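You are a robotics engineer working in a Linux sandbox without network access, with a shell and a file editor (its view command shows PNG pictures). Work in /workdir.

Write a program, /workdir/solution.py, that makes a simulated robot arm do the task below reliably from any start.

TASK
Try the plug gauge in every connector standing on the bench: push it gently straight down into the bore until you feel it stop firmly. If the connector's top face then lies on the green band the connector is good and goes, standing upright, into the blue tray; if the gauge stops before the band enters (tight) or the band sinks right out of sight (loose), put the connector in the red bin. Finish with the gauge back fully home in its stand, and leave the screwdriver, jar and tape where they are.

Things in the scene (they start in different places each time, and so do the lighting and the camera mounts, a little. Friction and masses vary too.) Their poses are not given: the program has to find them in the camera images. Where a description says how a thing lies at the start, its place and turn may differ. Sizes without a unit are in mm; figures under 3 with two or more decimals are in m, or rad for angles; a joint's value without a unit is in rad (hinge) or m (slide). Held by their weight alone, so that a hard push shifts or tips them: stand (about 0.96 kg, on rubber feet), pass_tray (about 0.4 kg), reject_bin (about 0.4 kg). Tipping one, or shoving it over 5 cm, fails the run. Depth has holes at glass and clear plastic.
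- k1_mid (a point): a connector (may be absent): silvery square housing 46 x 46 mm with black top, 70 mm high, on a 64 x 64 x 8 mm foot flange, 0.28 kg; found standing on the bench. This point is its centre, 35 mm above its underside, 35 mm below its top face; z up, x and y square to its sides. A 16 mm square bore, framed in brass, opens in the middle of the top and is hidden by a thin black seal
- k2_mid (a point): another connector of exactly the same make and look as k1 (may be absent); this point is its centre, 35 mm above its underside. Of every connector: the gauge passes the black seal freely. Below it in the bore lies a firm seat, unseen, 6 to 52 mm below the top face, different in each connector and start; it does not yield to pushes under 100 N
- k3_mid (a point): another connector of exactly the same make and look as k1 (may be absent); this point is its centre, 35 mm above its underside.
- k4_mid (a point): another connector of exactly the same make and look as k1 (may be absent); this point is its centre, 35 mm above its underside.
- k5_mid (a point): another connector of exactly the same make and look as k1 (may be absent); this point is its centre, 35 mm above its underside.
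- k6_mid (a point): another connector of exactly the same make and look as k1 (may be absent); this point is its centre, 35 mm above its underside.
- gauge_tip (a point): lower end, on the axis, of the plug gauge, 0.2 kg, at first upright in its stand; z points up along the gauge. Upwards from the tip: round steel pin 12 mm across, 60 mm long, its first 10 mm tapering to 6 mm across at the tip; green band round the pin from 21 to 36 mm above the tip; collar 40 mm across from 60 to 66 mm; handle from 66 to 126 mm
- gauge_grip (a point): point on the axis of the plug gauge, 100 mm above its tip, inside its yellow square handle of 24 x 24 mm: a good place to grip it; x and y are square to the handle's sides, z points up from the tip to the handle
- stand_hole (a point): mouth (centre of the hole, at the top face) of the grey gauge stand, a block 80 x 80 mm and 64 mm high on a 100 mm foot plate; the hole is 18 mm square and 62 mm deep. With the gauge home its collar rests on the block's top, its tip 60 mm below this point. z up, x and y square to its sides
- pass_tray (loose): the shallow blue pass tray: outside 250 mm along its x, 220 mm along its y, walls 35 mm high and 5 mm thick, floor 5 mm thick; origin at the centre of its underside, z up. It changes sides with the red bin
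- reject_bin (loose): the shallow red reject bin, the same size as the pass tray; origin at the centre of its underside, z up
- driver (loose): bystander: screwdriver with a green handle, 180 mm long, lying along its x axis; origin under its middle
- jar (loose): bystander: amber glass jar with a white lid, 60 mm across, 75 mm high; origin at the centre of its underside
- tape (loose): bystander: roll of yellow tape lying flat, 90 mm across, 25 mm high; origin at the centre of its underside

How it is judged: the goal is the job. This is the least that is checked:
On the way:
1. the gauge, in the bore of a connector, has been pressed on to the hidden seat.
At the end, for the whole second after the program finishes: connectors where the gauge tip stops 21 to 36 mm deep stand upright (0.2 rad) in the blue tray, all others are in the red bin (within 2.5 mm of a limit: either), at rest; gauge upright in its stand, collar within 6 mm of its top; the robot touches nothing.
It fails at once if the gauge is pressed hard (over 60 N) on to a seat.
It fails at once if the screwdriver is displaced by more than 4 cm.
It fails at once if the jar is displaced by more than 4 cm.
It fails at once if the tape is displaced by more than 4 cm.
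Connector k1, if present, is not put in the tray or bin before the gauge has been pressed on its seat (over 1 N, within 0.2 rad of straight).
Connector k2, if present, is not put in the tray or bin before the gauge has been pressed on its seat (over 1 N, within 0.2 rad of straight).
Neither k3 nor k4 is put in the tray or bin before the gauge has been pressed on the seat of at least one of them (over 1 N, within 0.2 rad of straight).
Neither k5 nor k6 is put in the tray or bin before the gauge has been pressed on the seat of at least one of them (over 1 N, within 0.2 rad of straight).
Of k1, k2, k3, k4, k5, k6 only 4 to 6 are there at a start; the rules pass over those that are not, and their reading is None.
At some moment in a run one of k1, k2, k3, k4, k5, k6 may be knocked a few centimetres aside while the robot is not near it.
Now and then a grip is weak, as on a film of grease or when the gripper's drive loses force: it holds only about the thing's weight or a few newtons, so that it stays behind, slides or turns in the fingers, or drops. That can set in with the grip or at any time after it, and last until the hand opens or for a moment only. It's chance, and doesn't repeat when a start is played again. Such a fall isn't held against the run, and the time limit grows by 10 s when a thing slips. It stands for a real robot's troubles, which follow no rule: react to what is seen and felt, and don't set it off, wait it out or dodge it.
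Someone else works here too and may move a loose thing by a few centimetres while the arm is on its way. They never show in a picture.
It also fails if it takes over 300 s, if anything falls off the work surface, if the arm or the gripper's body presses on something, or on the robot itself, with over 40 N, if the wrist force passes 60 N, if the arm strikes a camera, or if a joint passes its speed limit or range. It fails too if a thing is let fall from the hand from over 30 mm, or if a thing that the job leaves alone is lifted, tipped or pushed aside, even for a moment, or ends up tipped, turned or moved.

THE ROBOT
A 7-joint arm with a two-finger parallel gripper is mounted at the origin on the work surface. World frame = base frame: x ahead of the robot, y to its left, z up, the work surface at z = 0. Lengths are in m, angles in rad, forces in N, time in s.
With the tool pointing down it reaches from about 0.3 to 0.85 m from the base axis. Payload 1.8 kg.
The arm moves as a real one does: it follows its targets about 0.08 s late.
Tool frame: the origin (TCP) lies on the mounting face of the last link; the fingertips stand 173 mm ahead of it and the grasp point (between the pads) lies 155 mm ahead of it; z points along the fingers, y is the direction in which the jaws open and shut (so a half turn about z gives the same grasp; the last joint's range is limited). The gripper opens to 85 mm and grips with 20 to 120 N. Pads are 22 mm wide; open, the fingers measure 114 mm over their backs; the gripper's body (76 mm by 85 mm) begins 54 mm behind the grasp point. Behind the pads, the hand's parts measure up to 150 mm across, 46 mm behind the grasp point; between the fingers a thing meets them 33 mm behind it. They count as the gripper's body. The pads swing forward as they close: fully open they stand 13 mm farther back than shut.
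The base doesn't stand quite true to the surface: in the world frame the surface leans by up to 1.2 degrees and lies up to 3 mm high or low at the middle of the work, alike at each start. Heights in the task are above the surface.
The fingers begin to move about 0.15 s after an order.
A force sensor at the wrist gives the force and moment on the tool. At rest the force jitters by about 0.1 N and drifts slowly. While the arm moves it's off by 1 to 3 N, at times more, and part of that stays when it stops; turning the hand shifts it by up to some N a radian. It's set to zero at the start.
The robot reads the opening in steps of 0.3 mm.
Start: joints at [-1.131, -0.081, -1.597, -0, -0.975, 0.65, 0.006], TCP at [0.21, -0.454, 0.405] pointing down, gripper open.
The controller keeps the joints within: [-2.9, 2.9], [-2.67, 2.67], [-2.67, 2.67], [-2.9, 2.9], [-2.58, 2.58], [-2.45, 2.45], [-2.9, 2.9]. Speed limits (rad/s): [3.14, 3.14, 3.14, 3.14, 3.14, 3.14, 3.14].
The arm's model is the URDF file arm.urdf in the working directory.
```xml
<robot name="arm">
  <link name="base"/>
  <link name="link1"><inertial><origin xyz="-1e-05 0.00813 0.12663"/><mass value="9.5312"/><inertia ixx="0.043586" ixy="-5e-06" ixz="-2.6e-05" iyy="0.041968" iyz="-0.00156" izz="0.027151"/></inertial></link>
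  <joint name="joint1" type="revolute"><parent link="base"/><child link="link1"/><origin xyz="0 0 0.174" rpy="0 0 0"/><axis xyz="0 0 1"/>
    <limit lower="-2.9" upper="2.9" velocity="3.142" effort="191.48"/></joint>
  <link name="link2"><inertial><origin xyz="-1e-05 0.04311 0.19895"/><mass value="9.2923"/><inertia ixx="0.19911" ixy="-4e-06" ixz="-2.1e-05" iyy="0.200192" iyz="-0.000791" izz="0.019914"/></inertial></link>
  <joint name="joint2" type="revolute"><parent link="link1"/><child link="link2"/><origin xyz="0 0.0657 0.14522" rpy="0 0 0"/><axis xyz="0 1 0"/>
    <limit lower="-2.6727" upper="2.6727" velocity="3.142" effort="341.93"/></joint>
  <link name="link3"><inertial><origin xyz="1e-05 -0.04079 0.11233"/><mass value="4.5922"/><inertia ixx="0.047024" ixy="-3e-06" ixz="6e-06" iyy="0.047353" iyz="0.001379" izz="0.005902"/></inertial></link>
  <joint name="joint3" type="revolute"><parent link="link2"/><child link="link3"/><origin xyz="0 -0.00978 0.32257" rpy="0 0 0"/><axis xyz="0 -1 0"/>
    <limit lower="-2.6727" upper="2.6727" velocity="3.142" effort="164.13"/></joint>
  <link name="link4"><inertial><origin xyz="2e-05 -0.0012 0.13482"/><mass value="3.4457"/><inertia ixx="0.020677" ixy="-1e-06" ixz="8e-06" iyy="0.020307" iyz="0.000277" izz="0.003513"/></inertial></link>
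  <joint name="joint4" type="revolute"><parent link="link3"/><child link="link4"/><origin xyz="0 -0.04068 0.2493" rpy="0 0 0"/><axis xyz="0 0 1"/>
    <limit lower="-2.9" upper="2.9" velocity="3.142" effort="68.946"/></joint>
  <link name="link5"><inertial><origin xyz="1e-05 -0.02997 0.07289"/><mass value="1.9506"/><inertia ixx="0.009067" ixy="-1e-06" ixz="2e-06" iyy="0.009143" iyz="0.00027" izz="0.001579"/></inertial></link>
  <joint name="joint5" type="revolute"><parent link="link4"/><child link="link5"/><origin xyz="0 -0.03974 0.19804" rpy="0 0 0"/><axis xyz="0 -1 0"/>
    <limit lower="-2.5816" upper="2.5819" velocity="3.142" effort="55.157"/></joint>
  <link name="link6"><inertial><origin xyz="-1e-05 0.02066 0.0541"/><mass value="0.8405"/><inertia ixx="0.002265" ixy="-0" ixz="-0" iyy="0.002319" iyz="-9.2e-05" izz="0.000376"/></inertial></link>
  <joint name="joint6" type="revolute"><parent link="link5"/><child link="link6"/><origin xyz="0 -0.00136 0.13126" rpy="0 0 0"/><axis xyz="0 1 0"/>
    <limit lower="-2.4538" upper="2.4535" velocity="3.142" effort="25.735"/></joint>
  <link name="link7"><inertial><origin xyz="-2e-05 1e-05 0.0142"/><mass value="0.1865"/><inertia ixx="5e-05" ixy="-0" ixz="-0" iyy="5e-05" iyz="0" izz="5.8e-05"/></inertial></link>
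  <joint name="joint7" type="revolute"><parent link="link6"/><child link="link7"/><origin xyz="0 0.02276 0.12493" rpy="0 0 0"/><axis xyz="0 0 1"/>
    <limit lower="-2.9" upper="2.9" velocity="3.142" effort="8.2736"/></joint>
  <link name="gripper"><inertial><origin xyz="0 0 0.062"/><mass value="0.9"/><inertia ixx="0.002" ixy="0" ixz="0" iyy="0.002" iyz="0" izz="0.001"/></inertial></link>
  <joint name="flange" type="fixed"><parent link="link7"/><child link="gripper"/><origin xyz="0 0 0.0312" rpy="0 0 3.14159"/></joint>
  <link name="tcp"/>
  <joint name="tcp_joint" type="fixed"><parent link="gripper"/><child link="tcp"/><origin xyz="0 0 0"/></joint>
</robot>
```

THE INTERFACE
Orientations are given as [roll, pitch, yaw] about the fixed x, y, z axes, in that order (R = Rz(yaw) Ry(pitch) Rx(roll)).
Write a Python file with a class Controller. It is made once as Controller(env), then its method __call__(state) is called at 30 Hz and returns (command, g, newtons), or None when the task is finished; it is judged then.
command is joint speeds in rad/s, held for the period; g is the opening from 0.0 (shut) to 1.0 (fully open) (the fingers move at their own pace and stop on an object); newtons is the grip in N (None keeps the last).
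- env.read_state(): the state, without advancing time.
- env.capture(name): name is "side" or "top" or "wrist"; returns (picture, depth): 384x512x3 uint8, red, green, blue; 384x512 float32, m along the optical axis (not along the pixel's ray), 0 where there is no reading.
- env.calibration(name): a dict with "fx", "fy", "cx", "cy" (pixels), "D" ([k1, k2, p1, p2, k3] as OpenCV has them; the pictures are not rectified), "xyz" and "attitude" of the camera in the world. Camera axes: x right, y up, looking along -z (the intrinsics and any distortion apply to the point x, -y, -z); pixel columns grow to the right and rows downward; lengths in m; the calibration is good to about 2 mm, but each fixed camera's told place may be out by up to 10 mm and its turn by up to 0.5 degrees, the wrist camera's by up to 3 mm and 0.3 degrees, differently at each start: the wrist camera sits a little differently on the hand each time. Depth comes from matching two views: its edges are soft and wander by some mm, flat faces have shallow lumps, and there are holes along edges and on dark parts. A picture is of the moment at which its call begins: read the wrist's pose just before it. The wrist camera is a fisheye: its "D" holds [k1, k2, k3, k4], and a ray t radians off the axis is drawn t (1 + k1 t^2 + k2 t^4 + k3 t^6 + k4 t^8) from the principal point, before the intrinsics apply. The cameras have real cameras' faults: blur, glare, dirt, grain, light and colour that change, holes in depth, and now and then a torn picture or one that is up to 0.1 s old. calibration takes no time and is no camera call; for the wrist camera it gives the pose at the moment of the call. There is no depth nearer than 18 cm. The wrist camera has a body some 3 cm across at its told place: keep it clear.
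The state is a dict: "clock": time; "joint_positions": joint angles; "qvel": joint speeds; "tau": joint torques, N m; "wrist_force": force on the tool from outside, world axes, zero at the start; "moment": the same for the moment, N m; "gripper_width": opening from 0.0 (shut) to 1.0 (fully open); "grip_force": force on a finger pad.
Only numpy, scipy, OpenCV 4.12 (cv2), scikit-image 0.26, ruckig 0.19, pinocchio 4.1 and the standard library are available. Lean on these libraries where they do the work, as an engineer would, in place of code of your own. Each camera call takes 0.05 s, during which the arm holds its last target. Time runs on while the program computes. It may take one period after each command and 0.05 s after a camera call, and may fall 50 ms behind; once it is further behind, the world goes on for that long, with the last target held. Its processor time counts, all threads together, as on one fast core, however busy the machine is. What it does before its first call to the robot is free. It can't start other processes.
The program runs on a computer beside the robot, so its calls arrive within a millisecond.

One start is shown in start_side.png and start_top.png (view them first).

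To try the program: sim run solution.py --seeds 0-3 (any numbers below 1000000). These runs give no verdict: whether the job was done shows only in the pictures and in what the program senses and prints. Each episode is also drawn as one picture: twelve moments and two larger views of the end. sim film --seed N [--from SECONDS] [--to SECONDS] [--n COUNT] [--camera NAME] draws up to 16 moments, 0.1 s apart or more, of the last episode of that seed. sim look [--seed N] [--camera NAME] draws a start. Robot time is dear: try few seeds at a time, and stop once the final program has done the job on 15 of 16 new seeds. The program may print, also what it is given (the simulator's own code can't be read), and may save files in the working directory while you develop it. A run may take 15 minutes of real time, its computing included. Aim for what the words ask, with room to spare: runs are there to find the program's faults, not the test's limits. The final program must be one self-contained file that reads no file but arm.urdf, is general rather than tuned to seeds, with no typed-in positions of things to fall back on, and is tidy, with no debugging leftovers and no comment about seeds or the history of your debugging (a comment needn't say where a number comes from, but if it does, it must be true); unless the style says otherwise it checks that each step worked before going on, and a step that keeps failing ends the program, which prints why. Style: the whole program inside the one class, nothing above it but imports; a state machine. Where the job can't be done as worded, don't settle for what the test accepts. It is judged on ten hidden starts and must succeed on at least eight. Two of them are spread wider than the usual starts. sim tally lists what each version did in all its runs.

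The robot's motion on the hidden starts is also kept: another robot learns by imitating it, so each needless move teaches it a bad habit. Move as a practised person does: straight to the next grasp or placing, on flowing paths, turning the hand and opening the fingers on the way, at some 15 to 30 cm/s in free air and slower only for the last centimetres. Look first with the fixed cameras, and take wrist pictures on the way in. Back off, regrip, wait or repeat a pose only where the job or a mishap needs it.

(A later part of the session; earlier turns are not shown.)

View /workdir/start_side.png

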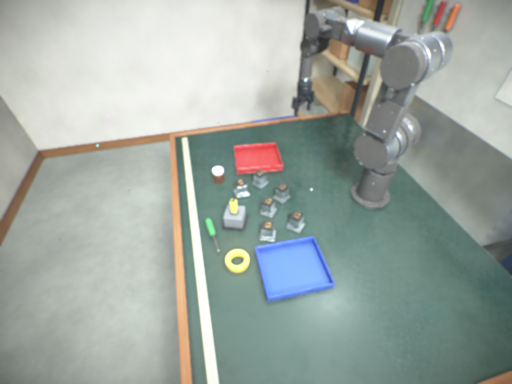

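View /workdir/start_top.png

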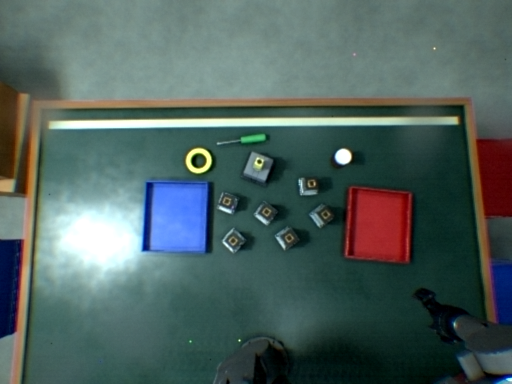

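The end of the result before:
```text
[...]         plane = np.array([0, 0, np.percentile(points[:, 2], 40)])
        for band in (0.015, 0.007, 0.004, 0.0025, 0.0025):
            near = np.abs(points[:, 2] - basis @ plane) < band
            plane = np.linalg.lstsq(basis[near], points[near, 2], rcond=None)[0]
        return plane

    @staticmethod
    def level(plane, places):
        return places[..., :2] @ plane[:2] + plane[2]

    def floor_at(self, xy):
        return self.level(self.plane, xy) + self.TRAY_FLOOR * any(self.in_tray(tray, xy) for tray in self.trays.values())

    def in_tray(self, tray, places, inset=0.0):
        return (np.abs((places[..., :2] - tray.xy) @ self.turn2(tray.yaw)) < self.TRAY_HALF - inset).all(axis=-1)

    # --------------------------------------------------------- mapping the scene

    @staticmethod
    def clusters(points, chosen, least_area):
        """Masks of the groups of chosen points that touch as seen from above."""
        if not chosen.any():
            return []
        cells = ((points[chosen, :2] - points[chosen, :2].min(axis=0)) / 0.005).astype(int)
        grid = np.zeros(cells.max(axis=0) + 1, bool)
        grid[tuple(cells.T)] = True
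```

```bash
cd /workdir && wc -l solution.py && grep -n DBG solution.py; sed -n 1,460p solution.py
```

```bash
cd /workdir && sed -n 460,900p solution.py
```

```bash
cd /workdir && sed -n 900,1300p solution.py
```

```text
1274 solution.py
from collections import deque
from itertools import permutations, product
from types import SimpleNamespace

import cv2
import numpy as np
import pinocchio as pin
import ruckig
from scipy import ndimage, optimize, spatial
from scipy.spatial.transform import Rotation


class Controller:
    """Gauges every connector, puts the gauge home, then sorts the connectors.

    Each state is a generator method that yields once per control period and returns the name
    of the next state. Places are in the bench frame: the world frame levelled to the surface.
    The hand frame is the tool frame moved to the grasp point.
    """

    DT = 1 / 30
    MAX_FAILURES = 5

    START_JOINTS = np.array([-1.131, -0.081, -1.597, 0.0, -0.975, 0.65, 0.006])
    GRASP_REACH = 0.155
    FINGERTIP = 0.018
    WRIST_REACH = 0.311
    REACH = (0.28, 0.87)
    STROKE = 0.085
    TOP = {"connector": 0.070, "stand": 0.064, "gauge": 0.130, "jar": 0.075}
    RADIUS = {"connector": 0.033, "stand": 0.057, "gauge": 0.017, "jar": 0.030}
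    WIDTH = {"connector": 0.046, "gauge": 0.024}
    GRIP = {"connector": 0.046, "gauge": 0.100}
    HOME_TIP = 0.004
    GAUGE_LENGTH = 0.126
    HANDLE_FOOT = 0.066
    PUSH_GIVE = 0.0008
    GOOD_DEPTH = (0.021, 0.036)
    TRAY_HALF = np.array([0.1225, 0.1075])
    TRAY_RIM = 0.035
    TRAY_FLOOR = 0.005

    TRAVEL_SPEED = 0.28
    LIFT_SPEED = 0.22
    BORE_SPEED = 0.10
    LIFT_OFF_SPEED = 0.04
    TOUCH_SPEED = 0.022
    OVERHEAD = 0.19
    PICK_OPENING = 0.068
    GRIP_FORCE = 70.0

    LEAST_MATCH = {"connector": 0.6, "stand": 0.7, "gauge": 0.52}
    MARK_CELL = 0.001
    TRAY_CELL = 0.004

    def __init__(self, env):
        cv2.setNumThreads(1)
        self.env = env
        self.model = pin.buildModelFromUrdf("arm.urdf")
        self.data = self.model.createData()
        self.tcp = self.model.getFrameId("tcp")
        self.marks = {kind: self.draw_marks(kind) for kind in ("connector", "gauge", "stand", "held")}
        self.rims = self.draw_rims()
        self.rays = {}
        self.bench = np.eye(4)
        self.plane = np.zeros(3)
        self.opening = self.STROKE
        self.connectors, self.trays = [], {}
        self.held = self.target = self.rest_height = self.resting_in = None
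        self.map_aligned = False
        self.failures = {}
        self.state = "survey"
        self.steps = self.survey()

    def __call__(self, sensed):
        self.sensed = sensed
        while True:
            try:
                next(self.steps)
                return self.servo(), self.opening / self.STROKE, self.GRIP_FORCE
            except StopIteration as finished:
                self.state = finished.value
                if self.state is None:
                    return None
                self.steps = getattr(self, self.state)()

    def retry(self, reason, state, thing=None):
        """Count a failure; go on to `state` unless the same one keeps coming back."""
        key = (reason, id(thing))
        self.failures[key] = self.failures.get(key, 0) + 1
        if self.failures[key] >= self.MAX_FAILURES:
            print(f"Giving up in {self.state}: {reason}, {self.MAX_FAILURES} times.")
            return None
        print(f"{self.sensed['clock']:.1f} s, {self.state}: {reason}")
        return state

    # ------------------------------------------------------------------ states

    def survey(self):
        """Find everything with the fixed cameras."""
        top, side = self.fixed_view("top"), self.fixed_view("side")
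        self.level_bench((top, side))
        self.start_motion()
        if not self.map_scene(top, side):
            yield from self.wait(0.2)
            return self.retry("the fixed cameras do not show the expected things", "survey")
        return "take_gauge"

    def take_gauge(self):
        """Bring the open fingers down round the handle of the gauge in its stand."""
        gauge, guess = self.gauge, self.gauge.xy.copy()
        self.target = gauge
        yaw = self.nearest_turn(gauge.yaw, self.bearing(gauge.xy) / 2)
        hover = self.TOP["gauge"] + self.FINGERTIP + 0.035
        if not (yield from self.home_in(gauge, lambda: (gauge.xy, yaw, 0.0, gauge.z + hover), 0.025, 0.060)):
            return self.retry("the gauge is not seen in its stand", "find_fallen")
        self.align_map(gauge.xy - guess, gauge.z)
        self.stand.xy, self.stand.z = gauge.xy.copy(), gauge.z
        yield from self.line_up(gauge.xy, self.nearest_turn(gauge.yaw, yaw), 0.0, 0.010)
        self.exit_height = gauge.z + self.TOP["gauge"] + self.FINGERTIP
        if (yield from self.descend(gauge.z + self.HOME_TIP + self.GRIP["gauge"])):
            return self.retry("the fingers hit something on the way down", "take_gauge")
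        return "grip_gauge"

    def grip_gauge(self):
        """Close on the gauge while it is home, and note how it then sits in the hand."""
        gauge = self.gauge
        if not ((yield from self.close_on(gauge)) and self.note_gauge_grip()):
            yield from self.let_go(0.060)
            return self.retry("the grip missed the handle", "take_gauge")
        self.plan_tour()
        self.refresh(self.next_untried(), self.last_view)
        self.exit_height = self.rest_height + self.TOP["stand"] - self.HOME_TIP
        self.resting_in = self.stand
        return "try_connector"

    def try_connector(self):
        """Press the gauge on to the seat of the next connector and read the depth."""
        part, top = self.next_untried(), self.TOP["connector"]
        if part is None:
            return "return_gauge"
        seen = yield from self.home_in(part, lambda: self.tip_over(part, top + 0.040), 0.0025)
        if self.grip_trouble():
            return self.grip_trouble()
        if self.gauge_slipped(self.last_view) or self.grip_weak():
            return self.retry("the gauge is slipping in the fingers", "return_gauge", part)
        if not seen:
            part.astray = True
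            return self.retry("the connector is not seen", "return_gauge", part)
        xy, yaw, pitch, mouth = self.tip_over(part, top)
        yield from self.line_up(xy, yaw, pitch, 0.004)
        touched = yield from self.descend(mouth - 0.057, slow_from=mouth + 0.002, bore_from=mouth)
        self.exit_height = mouth
        if self.grip_trouble():
            return self.grip_trouble()
        firm = touched and (yield from self.press())
        view = self.wrist_view()
        part.z = self.floor_at(part.xy)
        depth = part.z + top - (view.hand[2, 3] - self.gauge.hang) - self.PUSH_GIVE
        if touched and depth > 0.003:
            self.rest_height, self.resting_in = view.hand[2, 3], part
        if self.gauge_slipped(view):
            return self.retry("the gauge slipped during the push", "return_gauge", part)
        if not firm or depth < 0.003:
            return self.retry("the gauge did not come to rest on a seat", "try_connector", part)
        part.tray = "blue" if self.GOOD_DEPTH[0] <= depth <= self.GOOD_DEPTH[1] else "red"
        print(f"Connector at {np.round(part.xy, 3)}: seat {depth * 1000:.1f} mm deep, {part.tray}.")
        self.refresh(self.next_untried(), view)
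        return "try_connector"

    def return_gauge(self):
        """Lower the gauge into its stand until the collar rests on the block."""
        stand, top = self.stand, self.TOP["stand"]
        seen = yield from self.home_in(stand, lambda: self.tip_over(stand, top + 0.044), 0.0025)
        if self.grip_trouble():
            return self.grip_trouble()
        if self.gauge_slipped(self.last_view) or self.grip_weak() or not seen:
            return "feel_gauge_home"
        xy, yaw, pitch, mouth = self.tip_over(stand, top)
        home = mouth - top + self.HOME_TIP
        yield from self.line_up(xy, yaw, pitch, 0.004)
        yield from self.descend(home - 0.005, slow_from=home + 0.004, bore_from=mouth)
        self.exit_height = mouth
        if self.grip_trouble():
            return self.grip_trouble()
        if self.hand()[2, 3] > home + 0.005:
            return self.retry("the collar did not land on the stand", "feel_gauge_home")
        return "release_gauge"

    def feel_gauge_home(self):
        """Put home a gauge that has moved in the fingers, trying out how far it may have turned."""
        gauge, stand, top = self.gauge, self.stand, self.TOP["stand"]
        yaw, tip, lean = self.across.now.target_position[2], gauge.tip, gauge.lean
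        if abs(lean) > 0.3:
            yaw = self.roomiest(self.leaning_yaws(stand.xy), lambda yaw: self.tip_over(stand, self.HOME_TIP, yaw))
            yield from self.travel(*self.tip_over(stand, top, yaw)[:3], self.OVERHEAD + 0.03)
        for turn in (0, 0.08, -0.08, 0.16, -0.16):
            gauge.tip, gauge.lean = pin.rpy.rotate("y", turn) @ tip, lean + turn
            xy, yaw, pitch, mouth = self.tip_over(stand, top, yaw)
            home = mouth - top + self.HOME_TIP
            yield from self.travel(xy, yaw, pitch, mouth + 0.02, margin=0.008)
            if not self.grip_trouble():
                yield from self.descend(home - 0.015, slow_from=np.inf, bore_from=mouth)
            self.exit_height = max(mouth, self.hand()[2, 3] + 0.003)
            if self.grip_trouble():
                return self.grip_trouble()
            if self.hand()[2, 3] < home + 0.024:
                return "release_gauge"
        gauge.tip, gauge.lean = tip, lean
        yield from self.home_in(stand, lambda: self.tip_over(stand, top + 0.06), 0.0025)
        return self.retry("the gauge does not find the hole", "feel_gauge_home")

    def release_gauge(self):
        """Let go of the gauge in its stand, and see that it is home."""
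        gauge, stand = self.gauge, self.stand
        gauge.xy, gauge.z = self.hand()[:2] @ np.r_[gauge.tip, 1], stand.z
        self.target, askew = gauge, abs(gauge.lean) > 0.1
        yield from self.let_go(0.050)
        self.exit_height = stand.z + self.TOP["gauge"] + self.FINGERTIP + 0.03 * askew
        if askew or not (self.gauge_home(self.wrist_view()) or self.gauge_home(self.wrist_view())):
            return self.retry("the gauge needs a look from above", "find_fallen")
        if self.next_untried() and not self.next_astray():
            yield from self.line_up(gauge.xy, self.across.now.target_position[2], 0.0, 0.002)
            yield from self.descend(stand.z + self.HOME_TIP + self.GRIP["gauge"])
            return "grip_gauge"
        return self.next_job()

    def pick_connector(self):
        """Grip the next connector that is still on the bench."""
        part = self.target = self.next_to_sort()
        hover = self.TOP["connector"] + self.FINGERTIP + 0.030
        yaw = self.grasp_yaw(part)
        seen = yield from self.home_in(
            part, lambda: (part.xy, self.nearest_turn(part.yaw, yaw), 0.0, part.z + hover), 0.007, self.PICK_OPENING)
        if not seen:
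            return self.retry("the connector is not seen", "find_fallen", part)
        for other in self.connectors:
            if other is not part and np.linalg.norm(other.xy - part.xy) < 0.15:
                self.refresh(other, self.last_view, 0.07)
        yield from self.line_up(part.xy, self.grasp_yaw(part), 0.0, 0.006)
        self.exit_height = part.z + self.TOP["connector"] + self.FINGERTIP
        if (yield from self.descend(part.z + self.GRIP["connector"])):
            return self.retry("the fingers hit something on the way down", "find_fallen", part)
        if not (yield from self.close_on(part)):
            yield from self.let_go(self.PICK_OPENING)
            return self.retry("the grip missed the connector", "pick_connector", part)
        part.hang = self.rest_height - part.z
        self.exit_height = self.rest_height + 0.010
        return "place_connector"

    def place_connector(self):
        """Set the held connector down on a free place in its tray."""
        part = self.held
        tray = self.trays[part.tray]
        yaw = self.nearest_turn(tray.yaw, self.bearing(tray.xy) / 2, np.pi)

        def aim():
            return (self.free_place(part), self.nearest_turn(tray.yaw, yaw, np.pi), 0.0,
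                    tray.z + self.TRAY_RIM + 0.035 + part.hang)

        seen = yield from self.home_in(tray, aim, 0.015)
        if self.grip_trouble():
            return self.grip_trouble()
        if not seen:
            return self.retry("the tray is not seen", "place_connector", part)
        secure = self.under_hand(part, self.last_view) and not self.grip_weak()
        xy, yaw, pitch, _ = aim()
        floor = tray.z + self.TRAY_FLOOR + part.hang
        yield from self.line_up(xy, yaw, pitch, 0.004)
        if secure and tray.hidden:
            # A connector that is not where it was put may be right below.
            tops = floor + self.TOP["connector"]
            if (yield from self.descend(tops - 0.006, slow_from=tops + 0.003)):
                tray.hidden[0].xy, self.exit_height = xy, tops + 0.010
                return self.retry("another connector is in the way", "place_connector", part)
        touched = yield from self.descend(floor - 0.008, slow_from=floor + 0.003 if secure else np.inf, force=3.5)
        if self.grip_trouble():
            return self.grip_trouble()
        as_planned = secure and touched and abs(self.hand()[2, 3] - floor) < 0.003
        part.xy, part.z, part.yaw = xy, tray.z + self.TRAY_FLOOR, yaw
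        part.hang = self.hand()[2, 3] - part.z
        yield from self.let_go(self.PICK_OPENING - 0.004)
        self.exit_height = part.z + self.TOP["connector"] + self.FINGERTIP
        if not (as_planned or self.under_hand(part, self.wrist_view())):
            return self.retry("the connector is not seen standing in the tray", "find_fallen", part)
        part.placed = True
        return self.next_job()

    def inspect(self):
        """Lift the hand clear, and make sure that nothing is left standing on the bench."""
        self.go_height(self.exit_height + 0.06)
        while self.upward.left > 0:
            yield
        left = [blob.xy for blob in self.tall_things(self.fixed_view("top")) if self.is_small(blob)
                and not any(self.in_tray(tray, blob.xy, -0.015) for tray in self.trays.values())
                and np.linalg.norm(blob.xy - self.stand.xy) > 0.07 and np.linalg.norm(blob.xy - self.jar.xy) > 0.09]
        if left:
            self.connectors += [self.new_thing("connector", xy) for xy in left]
            return self.retry("a connector is left on the bench", "take_gauge")
        print("Done: every connector is gauged and sorted, and the gauge is home.")
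        return None

    def regrip(self):
        """The grip went weak before the thing was carried off: set it back and grip it afresh."""
        thing, rest, way_out = self.held, self.rest_height, self.exit_height
        self.halt()
        yield from self.descend(rest, slow_from=np.inf)
        if self.load_lost():
            return "lost_hold"
        in_connector = thing is self.gauge and self.resting_in is not self.stand
        yield from self.let_go(self.gap() + (0.006 if in_connector else 0.020))
        if not in_connector:
            yield from self.descend(rest)
            if thing is self.gauge:
                return self.retry("the grip on the gauge went weak", "grip_gauge")
        if not (yield from self.close_on(thing)):
            yield from self.let_go(self.PICK_OPENING)
            self.exit_height = rest + 0.05
            return self.retry("the new grip missed", "find_fallen", thing)
        self.exit_height = way_out
        return self.retry("the grip went weak", "try_connector" if in_connector else "place_connector", thing)

    def lost_hold(self):
        """The fingers closed on nothing: the thing stayed behind or fell."""
        thing = self.target = self.held
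        stayed, spot = self.rest_height is not None, self.hand()[:2, 3]
        self.go_across(spot, *self.across.now.current_position[2:4])
        self.go_height(self.upward.now.current_position[0] + 0.03)
        yield from self.let_go(self.PICK_OPENING)
        self.exit_height = -np.inf
        if stayed and thing is not self.gauge:
            return self.retry("the connector stayed behind", "pick_connector", thing)
        if stayed and self.resting_in is self.stand:
            return self.retry("the gauge stayed in its stand", "take_gauge")
        thing.xy = spot
        return self.retry(f"the {thing.kind} slid out of the fingers", "find_fallen", thing)

    def find_fallen(self):
        """Find out from above where and how a thing lies, and what is to be done about it."""
        thing = self.target
        yaw = np.clip(self.across.now.target_position[2], *(self.bearing(thing.xy) + np.array([-1.0, 1.0])))
        for aside in ((-0.05, -0.02), (-0.16, -0.02), (0.05, -0.02), (-0.05, 0.12), (-0.05, -0.14)):
            yield from self.travel(thing.xy + self.turn2(yaw) @ aside, yaw, 0.0, self.OVERHEAD + 0.03, self.STROKE)
            yield from self.wait(0.4)
            view = self.wrist_view()
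            for other in self.connectors:
                if other is not thing:
                    self.refresh(other, view, 0.07)
            if thing is self.gauge and self.handle_over_stand(view):
                thing.xy, thing.z = self.stand.xy.copy(), self.stand.z
                return self.next_job()
            pose = self.fit_gauge(view) if thing is self.gauge else self.fit_connector(thing, view)
            if pose is not None:
                break
        else:
            return self.retry(f"the {thing.kind} is not found", "find_fallen", thing)
        thing.pose, thing.xy = pose, pose[:2, 3]
        thing.z, thing.yaw = self.floor_at(thing.xy), np.arctan2(pose[1, 0], pose[0, 0])
        height = pose[2, 3] - self.GRIP[thing.kind] - thing.z
        if thing is self.gauge:
            settled = pose[2, 2] > np.cos(0.2) and height < self.HOME_TIP + 0.006 and np.linalg.norm(thing.xy - self.stand.xy) < 0.03
        else:
            own, upright = self.trays.get(thing.tray), pose[2, 2] > np.cos(0.15)
            thing.placed = own is not None and self.in_tray(own, thing.xy, 0.022) and height < 0.03 and (
                upright or thing.tray == "red")
            settled = upright or thing.placed
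            thing.astray = not settled
        return self.next_job() if settled or self.can_wait(thing) else "pick_fallen"

    def pick_fallen(self):
        """Grip a leaning or lying thing; to be set upright, with the hand tilted part of the way to it."""
        thing = self.target
        body, place = thing.pose[:3, :3], thing.pose[:3, 3].copy()
        jaws = min(body[:, :2].T, key=lambda normal: abs(normal[2]))
        yaw = self.nearest_turn(np.arctan2(-jaws[0], jaws[1]), self.bearing(thing.xy), np.pi)
        tilt = np.arctan2(-body[:2, 2] @ self.turn2(yaw)[:, 0], body[2, 2])
        if abs(tilt) > 2.1 and thing.tray != "red":
            print(f"Giving up: the {thing.kind} is upside down.")
            return None
        place[2] = max(place[2] + 0.005 * abs(np.sin(tilt)), thing.z + 0.024)
        may_lie = thing.tray == "red" and abs(tilt) > 0.8
        pitches = [0.0] if may_lie else [-np.clip(tilt, -limit, limit) for limit in (0.7, 0.55, 0.4)]
        pitches = [pitch for pitch in pitches if self.REACH[0] < np.linalg.norm(
            place[:2] - self.WRIST_REACH * self.hand_turn(yaw, pitch)[:2, 2]) < self.REACH[1]] or pitches[-1:]
        opening = self.WIDTH[thing.kind] + 0.016
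        pitch = self.roomiest(pitches, lambda pitch: (place[:2], yaw, pitch, place[2]), opening, thing)
        yield from self.travel(place[:2], yaw, pitch, max(self.OVERHEAD, place[2] + 0.07), opening)
        yield from self.line_up(place[:2], yaw, pitch, 0.001)
        yield from self.descend(place[2], slow_from=max(place[2] + 0.045, thing.z + 0.1))
        self.exit_height = max(self.OVERHEAD - 0.04, place[2] + 0.05)
        if self.hand()[2, 3] > place[2] + 0.010:
            return self.retry(f"the hand is stopped short of the fallen {thing.kind}", "find_fallen", thing)
        if not (yield from self.close_on(thing)):
            yield from self.let_go(opening)
            return self.retry(f"the grip missed the fallen {thing.kind}", "find_fallen", thing)
        hand, thing.astray, self.rest_height = self.hand(), False, None
        if may_lie:
            thing.hang = hand[2, 3] - thing.z
            return "place_connector"
        foot = thing.pose[:3, 3] - self.GRIP[thing.kind] * body[:, 2]
        thing.tip, thing.lean = (foot - hand[:3, 3]) @ hand[:3, :3] * [1, 0, 1], tilt + pitch
        thing.hang = np.linalg.norm(thing.tip)
        return "feel_gauge_home" if thing is self.gauge else "stand_up"

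    def stand_up(self):
        """Set a connector that was picked up lying on its foot, on a free spot of the bench.

        The hand's tilt is limited to keep the wrist off the bench; the connector rocks the rest of the way.
        """
        part, columns = self.held, self.columns()
        spots = [xy for xy in map(np.array, product(np.arange(0.42, 0.67, 0.04), np.arange(-0.32, 0.33, 0.04)))
                 if (np.linalg.norm(columns[:, :2] - xy, axis=1) - columns[:, 2]).min() > 0.065
                 and not any(self.in_tray(tray, xy) for tray in self.trays.values())]
        if not spots:
            print("Giving up: there is no free spot to stand the connector on.")
            return None
        spots.sort(key=lambda xy: np.linalg.norm(xy - part.xy))
        pitch = np.clip(part.lean, -1.0, 1.0)
        xy, yaw, pitch, floor = self.roomiest(
            [(xy, yaw, pitch, self.floor_at(xy) + part.hang) for xy in spots[:25] for yaw in self.leaning_yaws(xy)],
            lambda pose: pose, self.STROKE)
        yield from self.travel(xy, yaw, pitch, self.OVERHEAD)
        yield from self.descend(floor - 0.015, slow_from=floor + 0.025)
        if self.grip_trouble():
            return self.grip_trouble()
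        yield from self.let_go(self.STROKE)
        part.xy, self.exit_height = xy, self.OVERHEAD - 0.05
        return self.retry("the connector was stood up, so it needs a look", "find_fallen", part)

    # ---------------------------------------------------------------- planning

    def next_job(self):
        """The state that carries the job on from an empty hand, with the gauge home."""
        if self.next_astray():
            self.target = self.next_astray()
            return "find_fallen"
        if self.next_untried():
            return "take_gauge"
        return "inspect" if all(part.placed for part in self.connectors) else "pick_connector"

    def next_untried(self):
        return next((part for part in self.connectors if part.tray is None), None)

    def next_astray(self):
        return next((part for part in self.connectors if part.astray and not self.can_wait(part)), None)

    def can_wait(self, thing):
        """Whether it is a gauged connector lying on the bench, best left until the others make room."""
        return (thing.tray is not None and any(not (part.placed or part.astray) for part in self.connectors)
                and not any(self.in_tray(tray, thing.xy, -0.03) for tray in self.trays.values()))

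    def plan_tour(self):
        """Order the untried connectors along the shortest round trip from the stand."""
        untried = [part for part in self.connectors if part.tray is None]
        stops = np.array([part.xy for part in untried] + [self.stand.xy])
        tours = np.array([(-1, *order, -1) for order in permutations(range(len(untried)))])
        best = tours[np.linalg.norm(np.diff(stops[tours], axis=1), axis=2).sum(axis=1).argmin()]
        self.connectors = [untried[i] for i in best[1:-1]] + [part for part in self.connectors if part.tray]

    def next_to_sort(self):
```

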